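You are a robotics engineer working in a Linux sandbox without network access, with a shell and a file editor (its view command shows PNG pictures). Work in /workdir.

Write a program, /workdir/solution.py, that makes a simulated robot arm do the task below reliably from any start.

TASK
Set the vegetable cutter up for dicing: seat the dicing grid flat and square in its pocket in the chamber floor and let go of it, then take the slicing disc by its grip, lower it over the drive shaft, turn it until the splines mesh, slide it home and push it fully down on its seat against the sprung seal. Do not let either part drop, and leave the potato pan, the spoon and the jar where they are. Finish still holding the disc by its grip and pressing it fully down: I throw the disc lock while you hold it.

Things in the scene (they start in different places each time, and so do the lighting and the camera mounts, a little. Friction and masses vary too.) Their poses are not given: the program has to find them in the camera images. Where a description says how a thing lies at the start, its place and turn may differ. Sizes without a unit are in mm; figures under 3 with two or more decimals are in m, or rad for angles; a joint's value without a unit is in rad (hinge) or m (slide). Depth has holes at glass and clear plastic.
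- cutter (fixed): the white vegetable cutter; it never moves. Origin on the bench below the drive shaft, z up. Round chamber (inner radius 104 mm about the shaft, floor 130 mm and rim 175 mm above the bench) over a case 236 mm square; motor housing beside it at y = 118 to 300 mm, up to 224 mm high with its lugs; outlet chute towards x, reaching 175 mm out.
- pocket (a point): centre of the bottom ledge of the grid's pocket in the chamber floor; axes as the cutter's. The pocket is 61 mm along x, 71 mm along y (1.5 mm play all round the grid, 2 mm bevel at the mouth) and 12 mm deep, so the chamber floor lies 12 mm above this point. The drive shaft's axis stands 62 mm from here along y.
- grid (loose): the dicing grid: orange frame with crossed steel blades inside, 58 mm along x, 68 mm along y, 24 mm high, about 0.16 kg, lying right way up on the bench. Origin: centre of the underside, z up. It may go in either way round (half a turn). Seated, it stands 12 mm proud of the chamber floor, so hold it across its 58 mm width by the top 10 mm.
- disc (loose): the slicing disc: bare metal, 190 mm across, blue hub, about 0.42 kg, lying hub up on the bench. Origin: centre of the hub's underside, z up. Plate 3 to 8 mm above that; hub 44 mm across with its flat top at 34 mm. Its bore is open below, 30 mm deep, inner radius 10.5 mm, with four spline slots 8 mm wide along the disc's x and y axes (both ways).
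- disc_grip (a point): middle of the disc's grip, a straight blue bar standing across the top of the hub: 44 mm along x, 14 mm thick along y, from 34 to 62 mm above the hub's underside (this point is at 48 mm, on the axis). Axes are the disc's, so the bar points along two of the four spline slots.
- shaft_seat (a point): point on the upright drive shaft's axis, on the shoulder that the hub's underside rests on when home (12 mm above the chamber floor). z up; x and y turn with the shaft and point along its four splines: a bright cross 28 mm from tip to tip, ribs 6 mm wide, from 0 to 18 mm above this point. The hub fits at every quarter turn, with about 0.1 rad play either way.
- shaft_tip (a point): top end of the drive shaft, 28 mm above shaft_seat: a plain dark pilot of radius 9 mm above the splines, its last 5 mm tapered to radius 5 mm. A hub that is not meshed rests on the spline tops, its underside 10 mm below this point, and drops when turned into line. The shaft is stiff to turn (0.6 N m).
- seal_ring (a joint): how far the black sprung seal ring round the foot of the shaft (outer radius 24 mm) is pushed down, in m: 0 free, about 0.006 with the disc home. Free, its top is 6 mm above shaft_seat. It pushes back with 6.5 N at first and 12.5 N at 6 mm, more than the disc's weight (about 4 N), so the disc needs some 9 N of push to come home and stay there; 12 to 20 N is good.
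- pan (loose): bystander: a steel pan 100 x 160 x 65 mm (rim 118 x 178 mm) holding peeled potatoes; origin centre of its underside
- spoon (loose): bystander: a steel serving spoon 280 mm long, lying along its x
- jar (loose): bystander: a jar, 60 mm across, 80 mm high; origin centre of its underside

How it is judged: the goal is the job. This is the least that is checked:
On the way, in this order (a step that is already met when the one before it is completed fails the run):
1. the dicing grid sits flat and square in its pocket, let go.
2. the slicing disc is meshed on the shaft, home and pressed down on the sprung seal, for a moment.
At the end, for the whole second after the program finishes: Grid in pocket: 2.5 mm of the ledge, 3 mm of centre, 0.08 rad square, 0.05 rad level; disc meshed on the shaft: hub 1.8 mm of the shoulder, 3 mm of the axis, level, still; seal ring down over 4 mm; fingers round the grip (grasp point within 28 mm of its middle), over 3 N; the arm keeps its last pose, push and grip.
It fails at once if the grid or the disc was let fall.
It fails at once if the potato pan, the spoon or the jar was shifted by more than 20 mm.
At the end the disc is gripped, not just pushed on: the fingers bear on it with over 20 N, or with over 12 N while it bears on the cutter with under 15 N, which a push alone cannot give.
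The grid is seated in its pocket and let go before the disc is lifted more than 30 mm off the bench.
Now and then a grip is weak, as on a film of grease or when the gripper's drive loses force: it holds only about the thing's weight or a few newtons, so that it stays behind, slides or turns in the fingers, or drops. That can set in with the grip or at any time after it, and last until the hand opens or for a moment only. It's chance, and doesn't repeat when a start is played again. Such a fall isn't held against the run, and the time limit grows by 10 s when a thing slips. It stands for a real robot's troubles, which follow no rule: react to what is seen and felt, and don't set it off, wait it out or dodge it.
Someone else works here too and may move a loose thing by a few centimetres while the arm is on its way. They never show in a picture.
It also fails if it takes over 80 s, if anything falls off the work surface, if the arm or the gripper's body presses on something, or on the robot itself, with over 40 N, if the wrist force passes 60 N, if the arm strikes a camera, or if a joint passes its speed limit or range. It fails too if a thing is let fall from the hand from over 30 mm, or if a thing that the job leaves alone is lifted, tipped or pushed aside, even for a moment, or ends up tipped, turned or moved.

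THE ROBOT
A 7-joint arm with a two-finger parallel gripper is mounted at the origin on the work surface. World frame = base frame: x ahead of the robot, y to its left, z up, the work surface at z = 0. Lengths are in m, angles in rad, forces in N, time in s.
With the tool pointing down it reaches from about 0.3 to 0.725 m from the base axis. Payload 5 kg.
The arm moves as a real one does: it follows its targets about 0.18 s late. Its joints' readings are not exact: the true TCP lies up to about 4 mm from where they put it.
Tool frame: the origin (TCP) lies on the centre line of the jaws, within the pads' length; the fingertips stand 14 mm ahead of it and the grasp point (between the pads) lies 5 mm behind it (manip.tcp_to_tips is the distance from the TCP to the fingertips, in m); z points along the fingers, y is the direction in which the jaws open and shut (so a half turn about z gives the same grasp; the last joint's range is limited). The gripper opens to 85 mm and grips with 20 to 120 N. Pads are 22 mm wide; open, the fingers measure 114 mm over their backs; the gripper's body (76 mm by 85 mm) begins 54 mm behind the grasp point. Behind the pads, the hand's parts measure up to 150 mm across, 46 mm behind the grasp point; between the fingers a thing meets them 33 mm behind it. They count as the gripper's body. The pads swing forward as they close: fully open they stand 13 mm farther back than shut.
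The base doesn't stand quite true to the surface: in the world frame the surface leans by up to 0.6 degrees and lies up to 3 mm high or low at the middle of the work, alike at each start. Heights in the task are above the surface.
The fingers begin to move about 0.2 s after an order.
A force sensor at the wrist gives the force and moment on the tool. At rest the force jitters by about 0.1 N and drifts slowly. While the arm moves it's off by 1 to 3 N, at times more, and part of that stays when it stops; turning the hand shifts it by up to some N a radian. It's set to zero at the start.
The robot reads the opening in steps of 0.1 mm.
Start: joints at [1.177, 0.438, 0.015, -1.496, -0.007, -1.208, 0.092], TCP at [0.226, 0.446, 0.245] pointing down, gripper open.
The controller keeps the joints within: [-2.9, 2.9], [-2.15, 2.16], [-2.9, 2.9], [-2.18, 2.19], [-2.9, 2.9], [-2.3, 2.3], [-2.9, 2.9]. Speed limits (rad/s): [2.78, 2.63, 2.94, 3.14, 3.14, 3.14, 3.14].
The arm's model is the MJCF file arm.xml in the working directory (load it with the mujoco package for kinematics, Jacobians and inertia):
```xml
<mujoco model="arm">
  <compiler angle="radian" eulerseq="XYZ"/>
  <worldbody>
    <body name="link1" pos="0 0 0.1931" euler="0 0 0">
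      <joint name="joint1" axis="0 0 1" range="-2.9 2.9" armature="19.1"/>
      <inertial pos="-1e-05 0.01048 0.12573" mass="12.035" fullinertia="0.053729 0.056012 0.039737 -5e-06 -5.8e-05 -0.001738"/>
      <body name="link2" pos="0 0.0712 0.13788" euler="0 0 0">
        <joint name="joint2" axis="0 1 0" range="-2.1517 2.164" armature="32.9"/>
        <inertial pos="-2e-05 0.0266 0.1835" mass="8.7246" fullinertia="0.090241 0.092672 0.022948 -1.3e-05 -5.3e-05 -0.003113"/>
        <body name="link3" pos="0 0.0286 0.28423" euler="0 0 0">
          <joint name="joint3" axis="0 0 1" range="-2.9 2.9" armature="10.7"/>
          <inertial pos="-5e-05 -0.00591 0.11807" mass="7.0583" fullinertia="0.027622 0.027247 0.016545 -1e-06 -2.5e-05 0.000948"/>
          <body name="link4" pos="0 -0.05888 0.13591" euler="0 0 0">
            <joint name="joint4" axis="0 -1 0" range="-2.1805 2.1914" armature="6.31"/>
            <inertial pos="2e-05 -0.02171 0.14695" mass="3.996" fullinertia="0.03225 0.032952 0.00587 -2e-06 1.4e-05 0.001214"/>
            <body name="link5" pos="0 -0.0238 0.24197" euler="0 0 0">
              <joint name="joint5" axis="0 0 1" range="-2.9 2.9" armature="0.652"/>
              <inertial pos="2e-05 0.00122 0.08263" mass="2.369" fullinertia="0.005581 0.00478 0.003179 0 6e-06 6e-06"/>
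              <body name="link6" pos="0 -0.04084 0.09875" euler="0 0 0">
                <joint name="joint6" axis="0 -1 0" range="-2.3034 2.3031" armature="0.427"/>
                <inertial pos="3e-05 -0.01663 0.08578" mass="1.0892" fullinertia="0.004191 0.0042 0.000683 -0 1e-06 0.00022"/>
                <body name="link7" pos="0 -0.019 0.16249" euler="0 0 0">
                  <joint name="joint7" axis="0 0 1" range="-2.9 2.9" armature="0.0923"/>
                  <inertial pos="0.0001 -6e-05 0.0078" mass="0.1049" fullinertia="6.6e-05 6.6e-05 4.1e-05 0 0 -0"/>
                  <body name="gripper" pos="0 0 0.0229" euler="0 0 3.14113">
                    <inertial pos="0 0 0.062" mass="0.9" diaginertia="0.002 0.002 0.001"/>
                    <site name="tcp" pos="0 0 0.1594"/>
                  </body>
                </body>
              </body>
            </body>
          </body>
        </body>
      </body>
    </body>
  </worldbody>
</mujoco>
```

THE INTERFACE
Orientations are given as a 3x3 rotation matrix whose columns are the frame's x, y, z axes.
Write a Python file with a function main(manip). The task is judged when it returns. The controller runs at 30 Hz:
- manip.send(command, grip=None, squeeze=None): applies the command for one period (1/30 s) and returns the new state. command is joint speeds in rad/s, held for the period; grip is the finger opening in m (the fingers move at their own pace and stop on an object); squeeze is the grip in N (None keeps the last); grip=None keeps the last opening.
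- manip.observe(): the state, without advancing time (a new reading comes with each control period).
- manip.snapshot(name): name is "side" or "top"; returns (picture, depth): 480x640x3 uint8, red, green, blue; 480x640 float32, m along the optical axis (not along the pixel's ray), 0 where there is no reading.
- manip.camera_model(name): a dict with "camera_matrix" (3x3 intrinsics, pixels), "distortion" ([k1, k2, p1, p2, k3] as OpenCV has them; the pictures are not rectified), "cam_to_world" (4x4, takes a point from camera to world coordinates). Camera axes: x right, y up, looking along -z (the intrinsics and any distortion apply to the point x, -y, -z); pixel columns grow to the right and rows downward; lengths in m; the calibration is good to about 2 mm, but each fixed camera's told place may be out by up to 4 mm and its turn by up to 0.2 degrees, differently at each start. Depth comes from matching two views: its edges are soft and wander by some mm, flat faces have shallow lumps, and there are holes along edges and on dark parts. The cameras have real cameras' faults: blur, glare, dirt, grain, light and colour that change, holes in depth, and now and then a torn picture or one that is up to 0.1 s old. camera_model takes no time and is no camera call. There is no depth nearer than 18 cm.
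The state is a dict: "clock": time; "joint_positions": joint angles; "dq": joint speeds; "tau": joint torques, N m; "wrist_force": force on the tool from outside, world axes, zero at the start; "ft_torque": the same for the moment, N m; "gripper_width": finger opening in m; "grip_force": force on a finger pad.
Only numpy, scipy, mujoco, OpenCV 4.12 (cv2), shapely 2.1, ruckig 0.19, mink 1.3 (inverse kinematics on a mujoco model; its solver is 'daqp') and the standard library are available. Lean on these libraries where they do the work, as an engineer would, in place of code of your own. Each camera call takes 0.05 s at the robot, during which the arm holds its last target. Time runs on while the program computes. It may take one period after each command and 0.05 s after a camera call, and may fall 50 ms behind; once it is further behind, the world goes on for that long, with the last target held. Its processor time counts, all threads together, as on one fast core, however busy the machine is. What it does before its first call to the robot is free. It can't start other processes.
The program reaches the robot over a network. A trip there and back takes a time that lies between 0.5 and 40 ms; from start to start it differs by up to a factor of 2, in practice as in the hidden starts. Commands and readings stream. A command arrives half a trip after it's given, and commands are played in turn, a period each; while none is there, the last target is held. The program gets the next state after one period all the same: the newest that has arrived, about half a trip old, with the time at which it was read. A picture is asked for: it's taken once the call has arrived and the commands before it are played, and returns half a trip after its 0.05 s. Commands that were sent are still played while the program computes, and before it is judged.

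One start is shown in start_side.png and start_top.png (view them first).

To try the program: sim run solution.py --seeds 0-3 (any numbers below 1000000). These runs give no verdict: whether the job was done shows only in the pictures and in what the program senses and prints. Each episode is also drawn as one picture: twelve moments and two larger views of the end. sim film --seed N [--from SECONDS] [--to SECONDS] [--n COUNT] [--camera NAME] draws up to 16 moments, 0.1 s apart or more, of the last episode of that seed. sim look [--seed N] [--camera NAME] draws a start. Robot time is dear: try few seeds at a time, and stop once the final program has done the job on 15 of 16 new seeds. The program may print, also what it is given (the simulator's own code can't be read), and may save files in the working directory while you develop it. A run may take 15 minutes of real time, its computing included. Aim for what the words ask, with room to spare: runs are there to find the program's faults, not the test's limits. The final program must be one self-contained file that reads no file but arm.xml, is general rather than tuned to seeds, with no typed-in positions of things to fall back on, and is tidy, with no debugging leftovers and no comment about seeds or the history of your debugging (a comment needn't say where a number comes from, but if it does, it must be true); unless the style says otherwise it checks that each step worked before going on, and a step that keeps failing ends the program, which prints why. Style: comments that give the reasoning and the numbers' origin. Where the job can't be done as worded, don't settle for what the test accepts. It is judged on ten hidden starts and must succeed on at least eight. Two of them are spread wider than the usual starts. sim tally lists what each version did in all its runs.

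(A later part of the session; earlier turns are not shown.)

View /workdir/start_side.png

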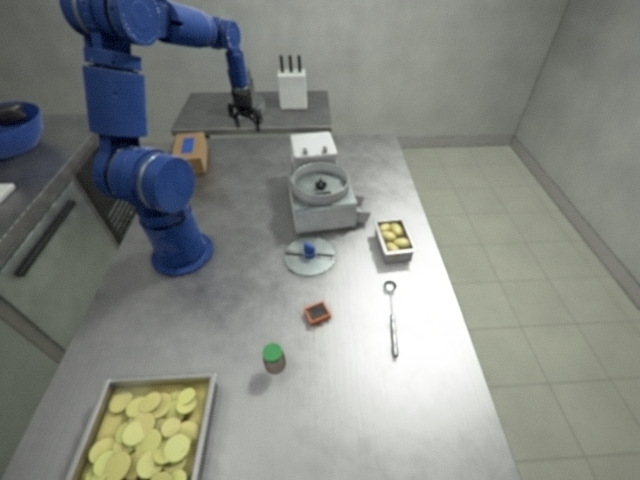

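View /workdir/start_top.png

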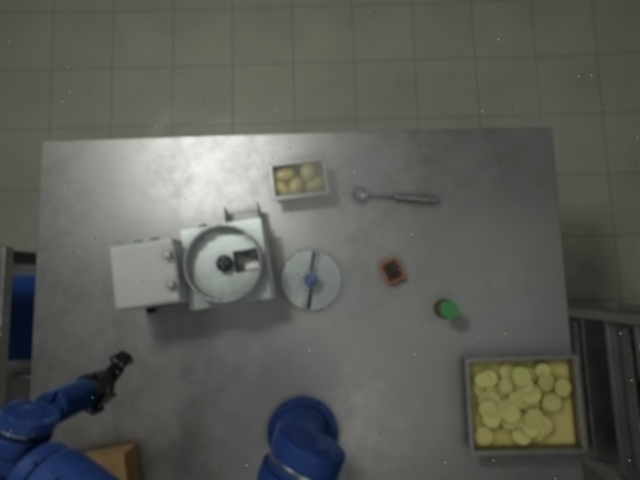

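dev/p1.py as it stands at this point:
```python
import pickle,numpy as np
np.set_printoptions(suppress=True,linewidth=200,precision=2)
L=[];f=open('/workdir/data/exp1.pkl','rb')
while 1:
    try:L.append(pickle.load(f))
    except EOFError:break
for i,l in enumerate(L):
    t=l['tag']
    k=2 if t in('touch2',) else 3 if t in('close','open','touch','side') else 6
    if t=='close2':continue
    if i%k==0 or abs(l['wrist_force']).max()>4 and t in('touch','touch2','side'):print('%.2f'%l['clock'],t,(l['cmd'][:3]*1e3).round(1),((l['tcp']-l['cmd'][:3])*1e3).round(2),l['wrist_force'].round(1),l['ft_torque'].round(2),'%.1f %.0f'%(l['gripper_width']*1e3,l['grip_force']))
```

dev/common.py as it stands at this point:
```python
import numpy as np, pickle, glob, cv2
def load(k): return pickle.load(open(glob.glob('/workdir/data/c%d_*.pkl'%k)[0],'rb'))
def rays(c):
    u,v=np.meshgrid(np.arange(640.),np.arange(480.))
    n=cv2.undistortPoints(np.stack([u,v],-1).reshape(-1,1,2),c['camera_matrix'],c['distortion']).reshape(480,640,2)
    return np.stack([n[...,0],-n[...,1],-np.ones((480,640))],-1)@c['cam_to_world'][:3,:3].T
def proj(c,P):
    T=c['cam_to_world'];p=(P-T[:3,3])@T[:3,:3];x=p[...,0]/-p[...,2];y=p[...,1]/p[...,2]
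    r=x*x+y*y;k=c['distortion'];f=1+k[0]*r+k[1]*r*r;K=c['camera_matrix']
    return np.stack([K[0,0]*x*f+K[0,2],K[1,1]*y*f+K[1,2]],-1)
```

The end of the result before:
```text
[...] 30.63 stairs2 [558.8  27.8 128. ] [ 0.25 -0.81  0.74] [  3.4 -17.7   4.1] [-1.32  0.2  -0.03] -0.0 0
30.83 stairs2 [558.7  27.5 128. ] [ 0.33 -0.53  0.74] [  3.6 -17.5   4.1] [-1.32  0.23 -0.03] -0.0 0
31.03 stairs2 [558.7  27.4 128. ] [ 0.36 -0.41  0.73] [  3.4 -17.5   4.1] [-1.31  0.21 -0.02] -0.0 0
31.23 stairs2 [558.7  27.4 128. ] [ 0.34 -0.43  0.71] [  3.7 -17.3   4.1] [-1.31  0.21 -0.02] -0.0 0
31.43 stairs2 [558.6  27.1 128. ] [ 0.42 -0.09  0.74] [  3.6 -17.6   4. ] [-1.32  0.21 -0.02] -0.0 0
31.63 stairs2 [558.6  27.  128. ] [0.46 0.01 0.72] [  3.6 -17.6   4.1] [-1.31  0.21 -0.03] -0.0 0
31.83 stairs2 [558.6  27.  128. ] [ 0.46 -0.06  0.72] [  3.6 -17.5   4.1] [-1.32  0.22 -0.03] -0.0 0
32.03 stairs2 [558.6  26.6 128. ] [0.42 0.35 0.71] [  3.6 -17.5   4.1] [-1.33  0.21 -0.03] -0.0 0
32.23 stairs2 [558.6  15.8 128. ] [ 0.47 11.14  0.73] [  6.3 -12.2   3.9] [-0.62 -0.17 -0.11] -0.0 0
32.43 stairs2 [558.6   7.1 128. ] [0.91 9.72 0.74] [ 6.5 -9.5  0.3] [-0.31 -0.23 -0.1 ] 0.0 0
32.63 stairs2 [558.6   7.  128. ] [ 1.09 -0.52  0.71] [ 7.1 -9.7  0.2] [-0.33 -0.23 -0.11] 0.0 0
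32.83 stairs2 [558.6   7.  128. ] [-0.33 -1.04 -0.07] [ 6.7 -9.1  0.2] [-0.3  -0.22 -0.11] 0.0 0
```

```bash
cd /workdir; python dev/p1.py | awk '$1>12.2 && $1<18.6' | awk '($2=="stairs" && NR%3==0) || ($2=="touch" && NR%6==0) || ($2=="touch2" && $1>17.2)' | cut -c1-120
```

```text
12.40 touch [ 420.  -300.    -1.3] [ 0.74 -0.54  1.2 ] [ 7.7 -0.7 21.4] [ 0.48 -0.13 -0.13] 85.0 11
12.60 touch [ 420.  -300.    -1.3] [ 0.76 -0.52  1.18] [ 8.  -0.8 21.4] [ 0.46 -0.12 -0.14] 85.0 11
12.80 touch [ 420.  -300.    -1.3] [ 0.74 -0.54  1.19] [ 7.8 -0.6 21.4] [ 0.47 -0.13 -0.14] 85.0 11
13.03 stairs [ 420. -300.   -1.] [ 0.73 -0.54  0.91] [ 7.8 -0.7 21.4] [ 0.48 -0.14 -0.14] 85.0 11
13.63 stairs [ 420.  -300.    -0.7] [ 0.75 -0.51  0.59] [ 7.8 -0.7 21.4] [ 0.48 -0.12 -0.15] 85.0 11
14.23 stairs [ 420.  -300.    -0.4] [ 0.73 -0.55  0.31] [ 7.8 -0.8 21.4] [ 0.49 -0.12 -0.14] 85.0 11
14.83 stairs [ 420.  -300.    -0.1] [ 0.77 -0.54  0.01] [ 7.6 -0.7 21.3] [ 0.47 -0.11 -0.13] 85.0 11
15.43 stairs [ 420.  -300.     3.3] [ 0.73 -0.59 -3.46] [ 7.7 -0.6 21.3] [ 0.49 -0.11 -0.13] 85.0 11
16.03 stairs [ 420.  -300.     9.9] [ 0.28 -0.27 -0.44] [ 6.9 -9.1  0.2] [-0.31 -0.23 -0.12] 85.0 0
17.23 touch2 [ 420.  -300.     1.3] [0.61 0.24 1.89] [ 6.8 -9.3  0.2] [-0.31 -0.23 -0.11] 85.0 0
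17.27 touch2 [ 420.  -300.     1.1] [0.68 0.23 1.91] [ 6.7 -9.1  0.2] [-0.3  -0.23 -0.1 ] 85.0 0
17.30 touch2 [ 420.  -300.     0.8] [0.72 0.16 1.94] [ 6.6 -9.   0.1] [-0.29 -0.23 -0.1 ] 85.0 0
17.33 touch2 [ 420.  -300.     0.5] [ 0.59 -0.04  1.98] [ 6.8 -9.1 -0.1] [-0.31 -0.23 -0.1 ] 85.0 0
17.37 touch2 [ 420.  -300.     0.3] [ 0.53 -0.33  2.11] [ 6.7 -9.2  0. ] [-0.29 -0.22 -0.1 ] 85.0 0
17.40 touch2 [ 420. -300.   -0.] [ 0.36 -0.49  2.15] [ 6.5 -9.3  0.1] [-0.3  -0.22 -0.11] 85.0 0
17.43 touch2 [ 420.  -300.    -0.3] [ 0.32 -0.58  2.16] [ 6.7 -9.4 -0.2] [-0.32 -0.23 -0.09] 85.0 0
17.47 touch2 [ 420.  -300.    -0.5] [ 0.32 -0.62  2.17] [ 6.9 -9.4  0. ] [-0.31 -0.23 -0.1 ] 85.0 0
17.50 touch2 [ 420.  -300.    -0.8] [ 0.31 -0.61  2.13] [ 6.7 -9.3  0. ] [-0.32 -0.21 -0.11] 85.0 0
17.53 touch2 [ 420.  -300.    -1.1] [ 0.38 -0.6   2.15] [ 6.8 -9.1 -0.5] [-0.31 -0.23 -0.11] 85.0 0
17.57 touch2 [ 420.  -300.    -1.3] [ 0.39 -0.63  2.13] [ 6.6 -8.9 -0.4] [-0.32 -0.22 -0.11] 85.0 0
17.60 touch2 [ 420.  -300.    -1.6] [ 0.36 -0.67  2.12] [ 6.7 -9.2 -0.3] [-0.31 -0.21 -0.11] 85.0 0
17.63 touch2 [ 420.  -300.    -1.9] [ 0.37 -0.66  2.1 ] [ 6.8 -9.  -0.3] [-0.32 -0.22 -0.11] 85.0 0
17.67 touch2 [ 420.  -300.    -2.1] [ 0.43 -0.68  2.09] [ 6.2 -9.   3.4] [-0.5  -0.11 -0.11] 85.0 2
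17.70 touch2 [ 420.  -300.     0.4] [ 0.33 -0.74 -0.55] [ 5.7 -3.1 28.5] [ 0.61 -0.05 -0.23] 85.1 14
17.73 touch2 [ 420.  -300.     0.4] [ 0.41 -0.72 -0.56] [ 6.4 -0.9 36.8] [ 1.08 -0.21 -0.27] 85.1 19
17.77 touch2 [ 420.  -300.     0.4] [ 0.38 -0.75 -0.57] [ 6.4 -1.  36.5] [ 1.08 -0.22 -0.27] 85.1 18
17.80 touch2 [ 420.  -300.     0.4] [ 0.36 -0.76 -0.57] [ 6.5 -0.8 36.3] [ 1.07 -0.22 -0.27] 85.1 18
17.83 touch2 [ 420.  -300.     0.4] [ 0.36 -0.73 -0.56] [ 6.4 -0.9 36.2] [ 1.07 -0.21 -0.28] 85.1 18
17.87 touch2 [ 420.  -300.     0.4] [ 0.37 -0.74 -0.58] [ 6.5 -1.1 36.3] [ 1.06 -0.22 -0.29] 85.1 18
17.90 touch2 [ 420.  -300.     0.4] [ 0.38 -0.74 -0.57] [ 6.4 -0.9 36.4] [ 1.08 -0.22 -0.26] 85.1 18
17.93 touch2 [ 420.  -300.     0.4] [ 0.35 -0.73 -0.56] [ 6.5 -1.  36.4] [ 1.08 -0.22 -0.28] 85.1 18
17.97 touch2 [ 420.  -300.     0.4] [ 0.4  -0.73 -0.54] [ 6.4 -1.1 36.2] [ 1.08 -0.22 -0.27] 85.1 18
18.00 touch2 [ 420.  -300.     0.4] [ 0.39 -0.75 -0.55] [ 6.6 -0.9 36.4] [ 1.08 -0.22 -0.27] 85.1 18
18.03 touch2 [ 420.  -300.     0.4] [ 0.38 -0.73 -0.56] [ 6.5 -1.  36.3] [ 1.08 -0.22 -0.26] 85.1 18
18.07 touch2 [ 420.  -300.     0.4] [ 0.36 -0.72 -0.55] [ 6.4 -0.9 36.4] [ 1.07 -0.22 -0.27] 85.1 18
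18.10 touch2 [ 420.  -300.     0.4] [ 0.37 -0.76 -0.55] [ 6.5 -1.1 36.2] [ 1.08 -0.22 -0.27] 85.1 18
18.13 touch2 [ 420.  -300.     0.4] [ 0.37 -0.73 -0.55] [ 6.4 -1.  36.4] [ 1.07 -0.21 -0.28] 85.1 18
18.17 touch2 [ 420.  -300.     0.4] [ 0.41 -0.72 -0.54] [ 6.5 -0.8 36.3] [ 1.07 -0.22 -0.28] 85.1 18
18.20 touch2 [ 420.  -300.     0.4] [ 0.36 -0.71 -0.57] [ 6.5 -0.9 36.2] [ 1.07 -0.22 -0.27] 85.1 18
18.23 touch2 [ 420.  -300.     0.4] [ 0.37 -0.74 -0.6 ] [ 6.5 -1.1 36.3] [ 1.08 -0.22 -0.28] 85.1 18
18.27 touch2 [ 420.  -300.     0.7] [ 0.42 -0.72 -0.92] [ 6.4 -0.9 36.2] [ 1.07 -0.22 -0.27] 85.1 18
18.30 touch2 [ 420.  -300.     1.4] [ 0.4  -0.77 -1.56] [ 6.6 -1.1 36.3] [ 1.06 -0.22 -0.28] 85.1 18
18.33 touch2 [ 420.  -300.     2.5] [ 0.34 -0.7  -2.69] [ 6.6 -1.1 36.3] [ 1.07 -0.21 -0.27] 85.1 18
18.37 touch2 [ 420.  -300.     3.8] [ 0.34 -0.74 -4.03] [ 6.4 -1.  36.3] [ 1.07 -0.22 -0.27] 85.1 18
18.40 touch2 [ 420.  -300.     5.4] [ 0.36 -0.73 -5.58] [ 6.6 -1.  36.2] [ 1.08 -0.23 -0.28] 85.1 18
18.43 touch2 [ 420.  -300.     6.9] [ 0.38 -0.72 -7.1 ] [ 6.4 -1.  36.3] [ 1.07 -0.22 -0.28] 85.1 18
18.47 touch2 [ 420.  -300.     8.3] [ 0.37 -0.75 -8.44] [ 6.5 -1.1 36.1] [ 1.06 -0.22 -0.27] 85.1 18
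18.50 touch2 [ 420.  -300.     9.3] [ 0.41 -0.78 -9.45] [ 6.3 -2.6 21.8] [ 0.79 -0.16 -0.27] 85.1 11
18.53 touch2 [ 420. -300.   10.] [ 0.48 -0.83 -9.95] [ 6.4 -9.2 -0.3] [-0.31 -0.22 -0.11] 85.0 0
18.57 touch2 [ 420.  -300.    10.3] [ 0.43 -0.73 -9.77] [ 6.9 -8.9 -0. ] [-0.29 -0.24 -0.11] 85.0 0
```

```bash
cd /workdir/dev; cat > head.py <<'E'
"""Set the vegetable cutter up for dicing: grid into its pocket, then the disc onto the shaft.

The cameras and the joint readings together are out by more than the parts' play, so the cameras
only bring the hand near. The grid is placed by feeling for the chamber wall with it, the disc by
seeing it and the chamber rim with the same camera, and both are seated under force control.
After a slip, or when a part has been moved, the hand withdraws, looks again and starts over.

Units are m, rad, N and s. Sizes of the parts and of the hand are those of the task description.
"""
from collections import deque
from dataclasses import dataclass

import cv2
import mink
import mujoco
import numpy as np
import ruckig
from scipy.optimize import least_squares
from scipy.spatial.transform import Rotation

MM = 1e-3
DT = 1 / 30
UP = np.array([0.0, 0.0, 1.0])

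# Cutter; heights are above the bench.
WALL_RADIUS = 104 * MM
CASE_HALF = 118 * MM
FLOOR, RIM, HOUSING = 130 * MM, 175 * MM, 224 * MM
LEDGE = FLOOR - 12 * MM
POCKET_Y = -62 * MM
SEAT = FLOOR + 12 * MM
SEAL_TOP, SPLINE_TOP, SHAFT_TIP = SEAT + 6 * MM, SEAT + 18 * MM, SEAT + 28 * MM

# Parts; heights are above their undersides.
GRID_HALF = np.array([29 * MM, 34 * MM])
GRID_HEIGHT = 24 * MM
GRID_FRAME = 6 * MM  # width of the orange frame, as the pictures show it
DISC_RADIUS = 95 * MM
PLATE_TOP, HUB_TOP, BAR_TOP = 8 * MM, 34 * MM, 62 * MM
BAR_WIDTH = 14 * MM


class StepFailed(Exception):
    """A step did not work; the message says how that showed."""


def wrap(angle, period):
    """The angle nearest to zero that equals `angle` up to whole periods."""
    return (angle + period / 2) % period - period / 2


def turn(yaw):
    return Rotation.from_rotvec(yaw * UP).as_matrix()


def lean(tilt):
    """Rotation about a level axis, given by the x and y of its rotation vector."""
    return Rotation.from_rotvec([tilt[0], tilt[1], 0.0]).as_matrix()


def tilt_of(normal):
    """The tilt for which lean() takes the vertical to the unit vector `normal`."""
    axis = np.array([-normal[1], normal[0]])
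    sine = np.linalg.norm(axis)
    return axis * np.arctan2(sine, normal[2]) / max(sine, 1e-9)


def norm(vectors):
    return np.linalg.norm(vectors, axis=-1)


@dataclass
class Frame:
    """A place with a turn about its own z axis and a tilt of that axis from the vertical."""
    pos: np.ndarray
    yaw: float
    tilt: tuple = (0.0, 0.0)

    @property
    def axes(self):
        return lean(self.tilt) @ turn(self.yaw)

    def at(self, x=0.0, y=0.0, z=0.0):
        return self.pos + self.axes @ [x, y, z]

    def local(self, points):
        return (points - self.pos) @ self.axes


E
cat > vis.py <<'E'
# ---------------------------------------------------------------------------------- seeing

@dataclass
class View:
    """Per pixel: the 3-D point, its height above the bench (NaN without depth), and colours."""
    origin: np.ndarray
    rays: np.ndarray
    points: np.ndarray
    height: np.ndarray
    orange: np.ndarray
    blue: np.ndarray

    def near(self, centre, radius):
        """Mask of the pixels whose points lie within `radius` of `centre`, seen from above."""
        return np.hypot(self.points[..., 0] - centre[0], self.points[..., 1] - centre[1]) < radius

    def on_plane(self, mask, point, normal=UP):
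        """Where the masked pixels' rays meet a plane: unlike depth, this is not soft at edges."""
        rays = self.rays[mask]
        return self.origin + rays * ((point - self.origin) @ normal / (rays @ normal))[:, None]


def fit_plane(points, bands):
    """Fit z = a x + b y + c, each round keeping the points within the next band of the last fit."""
    design = np.c_[points[:, :2], np.ones(len(points))]
    plane = np.array([0.0, 0.0, np.median(points[:, 2])])
    for band in bands:
        keep = np.abs(points[:, 2] - design @ plane) < band
        plane = np.linalg.lstsq(design[keep], points[keep, 2], rcond=None)[0]
    return plane


def fit_circle(points, centre, radius):
    """Centre of a circle through 2-D points; soft edges may change the radius by a little."""
    def misfit(p):
        return np.r_[norm(points - p[:2]) - p[2], p[2] - radius]
    return least_squares(misfit, [*centre, radius], loss="cauchy", f_scale=2 * MM).x[:2]


def border(inside, outside):
    """The pixels of `inside` that have a neighbour in `outside`."""
    return inside & cv2.dilate(outside.astype(np.uint8), np.ones((3, 3), np.uint8)).astype(bool)


def blobs(mask, least):
    """Masks of the connected regions of at least `least` pixels."""
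    count, labels, stats, _ = cv2.connectedComponentsWithStats(mask.astype(np.uint8))
    return [labels == i for i in range(1, count) if stats[i, cv2.CC_STAT_AREA] >= least]


class Camera:
    def __init__(self, manip, name):
        self.manip, self.name = manip, name
        model = manip.camera_model(name)
        pose = np.asarray(model["cam_to_world"])
        pixels = np.mgrid[:480, :640][::-1].reshape(2, -1).T.astype(np.float32)
        flat = cv2.undistortPoints(pixels[:, None], np.asarray(model["camera_matrix"]),
                                   np.asarray(model["distortion"])).reshape(480, 640, 2)
        rays = np.dstack([flat[..., 0], -flat[..., 1], -np.ones((480, 640))]) @ pose[:3, :3].T
        self.rays, self.origin = rays.astype(np.float32), pose[:3, 3].astype(np.float32)
        self.bench = None  # plane z = a x + b y + c, from the first look

    def bench_z(self, point):
        return float(self.bench @ [point[0], point[1], 1.0])

    def look(self):
        """The median of three pictures, which outvotes a torn or stale one and passing holes."""
        shots = [self.manip.snapshot(self.name) for _ in range(3)]
        rgb, depth = (np.maximum(np.minimum(a, b), np.minimum(np.maximum(a, b), c))
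                      for a, b, c in zip(*shots))
        points = self.origin + self.rays * np.where(depth > 0, depth, np.nan)[..., None]
        x, y, z = points.transpose(2, 0, 1)
        reach = np.hypot(x, y)
        points[~((reach > 0.2) & (reach < 0.95) & (x > 0.0))] = np.nan  # not the robot's foot
        if self.bench is None:
            self.bench = fit_plane(points[np.abs(z) < 0.02][::7], [0.02, 0.008, 0.005])
        a, b, c = self.bench.astype(np.float32)
        height = z - (a * x + b * y + c)

        # The bench is grey, so its colour is the light's. Colours are taken relative to
        # brightness; the offset of 10 grey levels keeps grain in the dark from counting.
        grey = rgb[np.abs(height) < 0.004][::7]
        white = np.median(grey[grey.max(axis=1) <= np.percentile(grey.max(axis=1), 70)], axis=0)
        balanced = rgb * (white.mean() / white).astype(np.float32)
        red, green, blue = cv2.split(cv2.GaussianBlur(balanced, (0, 0), 0.8))
        level = (red + green + blue) / 3 + 10
        # Yellow (the potatoes) is rich in green over blue, which is counted against orange.
        orange = (red - green - 0.4 * np.maximum(green - blue, 0)) / level
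        return View(self.origin, self.rays, points, height, orange, (blue - red) / level)


def find_cutter(view, camera):
    """The cutter's frame: the rim gives the shaft's axis, the housing and the case the turn."""
    cell = 4 * MM
    corner = np.array([0.0, -1.0])

    def seen_at(low, high):
        cells = ((view.points[(view.height > low) & (view.height < high), :2] - corner) / cell)
        image = np.zeros((250, 500), np.float32)
        image[tuple(cells.astype(int).T)] = 1
        return image

    # Coarse: a ring at the rim's height round a disc at the floor's.
    mid_wall = WALL_RADIUS + 3 * MM
    radius = np.hypot(*np.mgrid[-30:31, -30:31]) * cell
    ring, disc = np.abs(radius - mid_wall) < cell, radius < 0.09
    score = (cv2.filter2D(seen_at(RIM - 0.012, RIM + 0.012), -1, ring / ring.sum())
             * cv2.filter2D(seen_at(FLOOR - 0.012, FLOOR + 0.012), -1, disc / disc.sum()))
    if score.max() < 0.15:
        raise StepFailed("the cutter's chamber is not to be seen")
    centre = corner + (np.array(np.unravel_index(score.argmax(), score.shape)) + 0.5) * cell
    rim = ((np.abs(view.height - RIM) < 8 * MM) & view.near(centre, mid_wall + 9 * MM)
           & ~view.near(centre, mid_wall - 9 * MM))
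    centre = fit_circle(view.points[rim, :2], centre, mid_wall)
    base = np.r_[centre, camera.bench_z(centre)]

    # The housing tells which side is y; the case's three free edges then square the frame.
    tall = blobs((np.abs(view.height - HOUSING + 0.012) < 0.015) & view.near(centre, 0.33), 500)
    if not tall:
        raise StepFailed("the cutter's motor housing is not to be seen")
    towards = view.points[max(tall, key=np.sum), :2].mean(axis=0) - centre
    yaw = np.arctan2(towards[1], towards[0]) - np.pi / 2
    case = (view.height > FLOOR - 0.015) & (view.height < FLOOR + 0.01) & view.near(centre, 0.18)
    edge = border(case, ~(view.height > FLOOR - 0.015))
    x, y, _ = Frame(base, yaw).local(view.on_plane(edge, base + FLOOR * UP)).T
    sides = [np.c_[along, across][(np.abs(across - CASE_HALF) < 0.01) & (np.abs(along) < 0.105)]
             for along, across in ((-y, x), (-x, -y), (y, -x))]
    sides = np.vstack([side - side.mean(axis=0) for side in sides if len(side) > 20])
    skew = least_squares(lambda k: sides[:, 1] - k * sides[:, 0], 0.0,
                         loss="cauchy", f_scale=2 * MM).x[0]
    return Frame(base, yaw + skew)


def fit_grid(points):
    """Fit the orange frame's surface to points: its frame and their mean distance from it."""
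    def misfit(p):
        q = Frame(p[:3], p[3], p[4:]).local(points)
        outline = (np.abs(q[:, :2]) - GRID_HALF).max(axis=1)
        across = np.abs(outline + GRID_FRAME / 2) - GRID_FRAME / 2
        above = q[:, 2] - GRID_HEIGHT
        return (np.hypot(np.maximum(across, 0), np.maximum(above, 0))
                + np.minimum(np.maximum(across, above), 0))

    middle = (points.min(axis=0) + points.max(axis=0)) / 2
    start = [*middle[:2], np.percentile(points[:, 2], 70) - GRID_HEIGHT]
    yaw = np.radians(cv2.minAreaRect(points[:, :2].astype(np.float32))[2])
    fits = [least_squares(misfit, [*start, yaw + k * np.pi / 2, 0, 0], loss="soft_l1",
                          f_scale=2 * MM, x_scale=[MM] * 3 + [0.03] * 3, max_nfev=20)
            for k in range(2)]
    best = min(fits, key=lambda fit: fit.cost)
    return Frame(best.x[:3], best.x[3], best.x[4:]), np.abs(best.fun).mean()


def find_grid(view):
    """The grid's frame, wherever it lies: the most orange patch of its size and shape."""
    orange = cv2.morphologyEx(((view.orange > 0.06) & (view.height < 0.26)).astype(np.uint8),
                              cv2.MORPH_CLOSE, np.ones((5, 5), np.uint8))
    for patch in sorted(blobs(orange, 100), key=lambda m: -view.orange[m].mean()):
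        patch &= view.height < 0.26
        patch &= view.orange > 0.4 * np.percentile(view.orange[patch], 90)
        points = view.points[patch].astype(float)
        points = points[points[:, 2] > np.percentile(points[:, 2], 70) - 0.016]
        if len(points) < 50 or not 0.045 < np.ptp(points[:, :2], axis=0).max() < 0.11:
            continue
        grid, misfit = fit_grid(points)
        if misfit < 3 * MM:
            return grid
    raise StepFailed("the grid is not to be seen lying face up")


def fit_plate(view, guess):
    """The disc's frame (without its turn) from the plate's face and edge, given a rough one."""
    local = guess.local(view.points[view.near(guess.pos, DISC_RADIUS)])
    radius = norm(local[:, :2])
    face = local[(radius > 0.03) & (radius < 0.08) & (np.abs(local[:, 2] - PLATE_TOP) < 0.03)]
    if len(face) < 300:
        raise StepFailed("the disc's plate is not where it should be")
    a, b, c = fit_plane(face, [0.03, 0.015, 0.008, 0.005, 0.004])
    normal = guess.axes @ [-a, -b, 1.0] / norm([a, b, 1.0])
    plate = Frame(guess.at(z=c), 0.0, tilt_of(normal))

    around = view.near(plate.pos, 0.16)
    above = np.zeros_like(view.height)
    above[around] = plate.local(view.points[around])[:, 2]
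    level = cv2.medianBlur(above, 3)
    edge = border(around & (np.abs(level) < PLATE_TOP / 2), level < -PLATE_TOP / 2)
    outline = plate.local(view.on_plane(edge, plate.pos, normal))[:, :2]
    outline = outline[np.abs(norm(outline) - DISC_RADIUS) < 0.02]
    if len(outline) < 50:
        raise StepFailed("too little of the disc's edge is to be seen")
    centre = fit_circle(outline, [0, 0], DISC_RADIUS - 1.5 * MM)  # edge pixels lie just inside
    return Frame(plate.at(*centre, -PLATE_TOP), 0.0, plate.tilt)


def find_disc(view):
    """The disc's frame, wherever it lies: a small blue patch with a plate round it."""
    for patch in sorted(blobs(view.blue > 0.2, 50), key=lambda m: -view.blue[m].mean()):
        hub = view.points[patch & (view.height < 0.3)].astype(float)
        if len(hub) < 0.7 * patch.sum() or np.ptp(hub[:, :2], axis=0).max() > 0.1:
            continue  # the arm is blue too, but large
        top = np.percentile(hub[:, 2], 92)
        middle = np.median(hub[hub[:, 2] > top - 0.035, :2], axis=0)
        try:
            disc = fit_plate(view, fit_plate(view, Frame(np.r_[middle, top - BAR_TOP], 0.0)))
        except StepFailed:
            continue
        local = disc.local(view.points[view.near(disc.at(z=BAR_TOP), 0.035)])
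        bar = local[np.abs(local[:, 2] - BAR_TOP) < 0.011, :2]
        if len(bar) > 20:
            along = np.linalg.eigh(np.cov(bar.T))[1][:, 1]
            return Frame(disc.pos, np.arctan2(along[1], along[0]), disc.tilt)
    raise StepFailed("the disc is not to be seen lying hub up")


def colour_spot(view, colour, point):
    """Centre of the coloured patch round `point`, in the level plane through it; None if none."""
    nearby = norm(np.cross(view.rays, (point - view.origin).astype(np.float32))) \
        < 0.055 * norm(view.rays)
    strength = getattr(view, colour)[nearby]
    peak = np.percentile(strength, 98)
    if peak < 0.08:
        return None
    weights = np.clip(strength / peak - 0.3, 0, 0.3)  # flat on top, so shading matters little
    return np.average(view.on_plane(nearby, point), axis=0, weights=weights)


E
cat > t_vis.py <<'E'
import time,sys
from common import *
exec(open('head.py').read()+open('vis.py').read())
np.set_printoptions(suppress=True,precision=1,linewidth=200)
class M:
    def __init__(s,d):s.d=d;s.i={'top':0,'side':0}
    def camera_model(s,n):return s.d['cam'][n]
    def snapshot(s,n):s.i[n]+=1;return s.d[n][(s.i[n]-1)%6]
def f(F):return '%s yaw %.3f tilt %s'%(F.pos*1e3,wrap(F.yaw,np.pi),np.array(F.tilt)*1e3)
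for k in range(6):
    m=M(load(k));top=Camera(m,'top');side=Camera(m,'side')
    for r in range(2):
        t=[time.process_time()];v=top.look();t.append(time.process_time())
        c=find_cutter(v,top);t.append(time.process_time());g=find_grid(v);t.append(time.process_time());d=find_disc(v);t.append(time.process_time())
        s=side.look();a=colour_spot(s,'orange',g.at(z=.016));b=colour_spot(s,'blue',d.at(z=.04));t.append(time.process_time())
        print(k,'C',f(c),'| G',f(g),'| D',f(d),(a-g.pos)[:2]*1e3,(b-d.pos)[:2]*1e3,np.diff(t)*1e3)
    try:print('   side: C',f(find_cutter(s,side)),'G',f(find_grid(s)))
    except Exception as e:print('   side',e)
    pk=(v.height<FLOOR-.02)&v.near(c.pos,.1)
    pk=(v.height<FLOOR-.006)&v.near(c.at(y=-.06),.06);q=c.local(v.on_plane(pk,c.at(z=FLOOR)));q=q[norm(q[:,:2])<.104]
    tall=(np.abs(v.height-.212)<.012)&v.near(c.pos,.33);w=c.local(v.points[tall])
    sh=c.local(v.points[v.near(c.pos,.02)&(v.height>.158)])
    print('   pocket',q.mean(0)*1e3,np.ptp(q,axis=0)*1e3,'housing',w.mean(0)*1e3,'shaft',sh.mean(0)*1e3)
E
python t_vis.py
```

```text
Traceback (most recent call last):
  File "/workdir/dev/t_vis.py", line 14, in <module>
    c=find_cutter(v,top);t.append(time.process_time());g=find_grid(v);t.append(time.process_time());d=find_disc(v);t.append(time.process_time())
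                                                         ~~~~~~~~~^^^
  File "<string>", line 257, in find_grid
StepFailed: the grid is not to be seen lying face up
```

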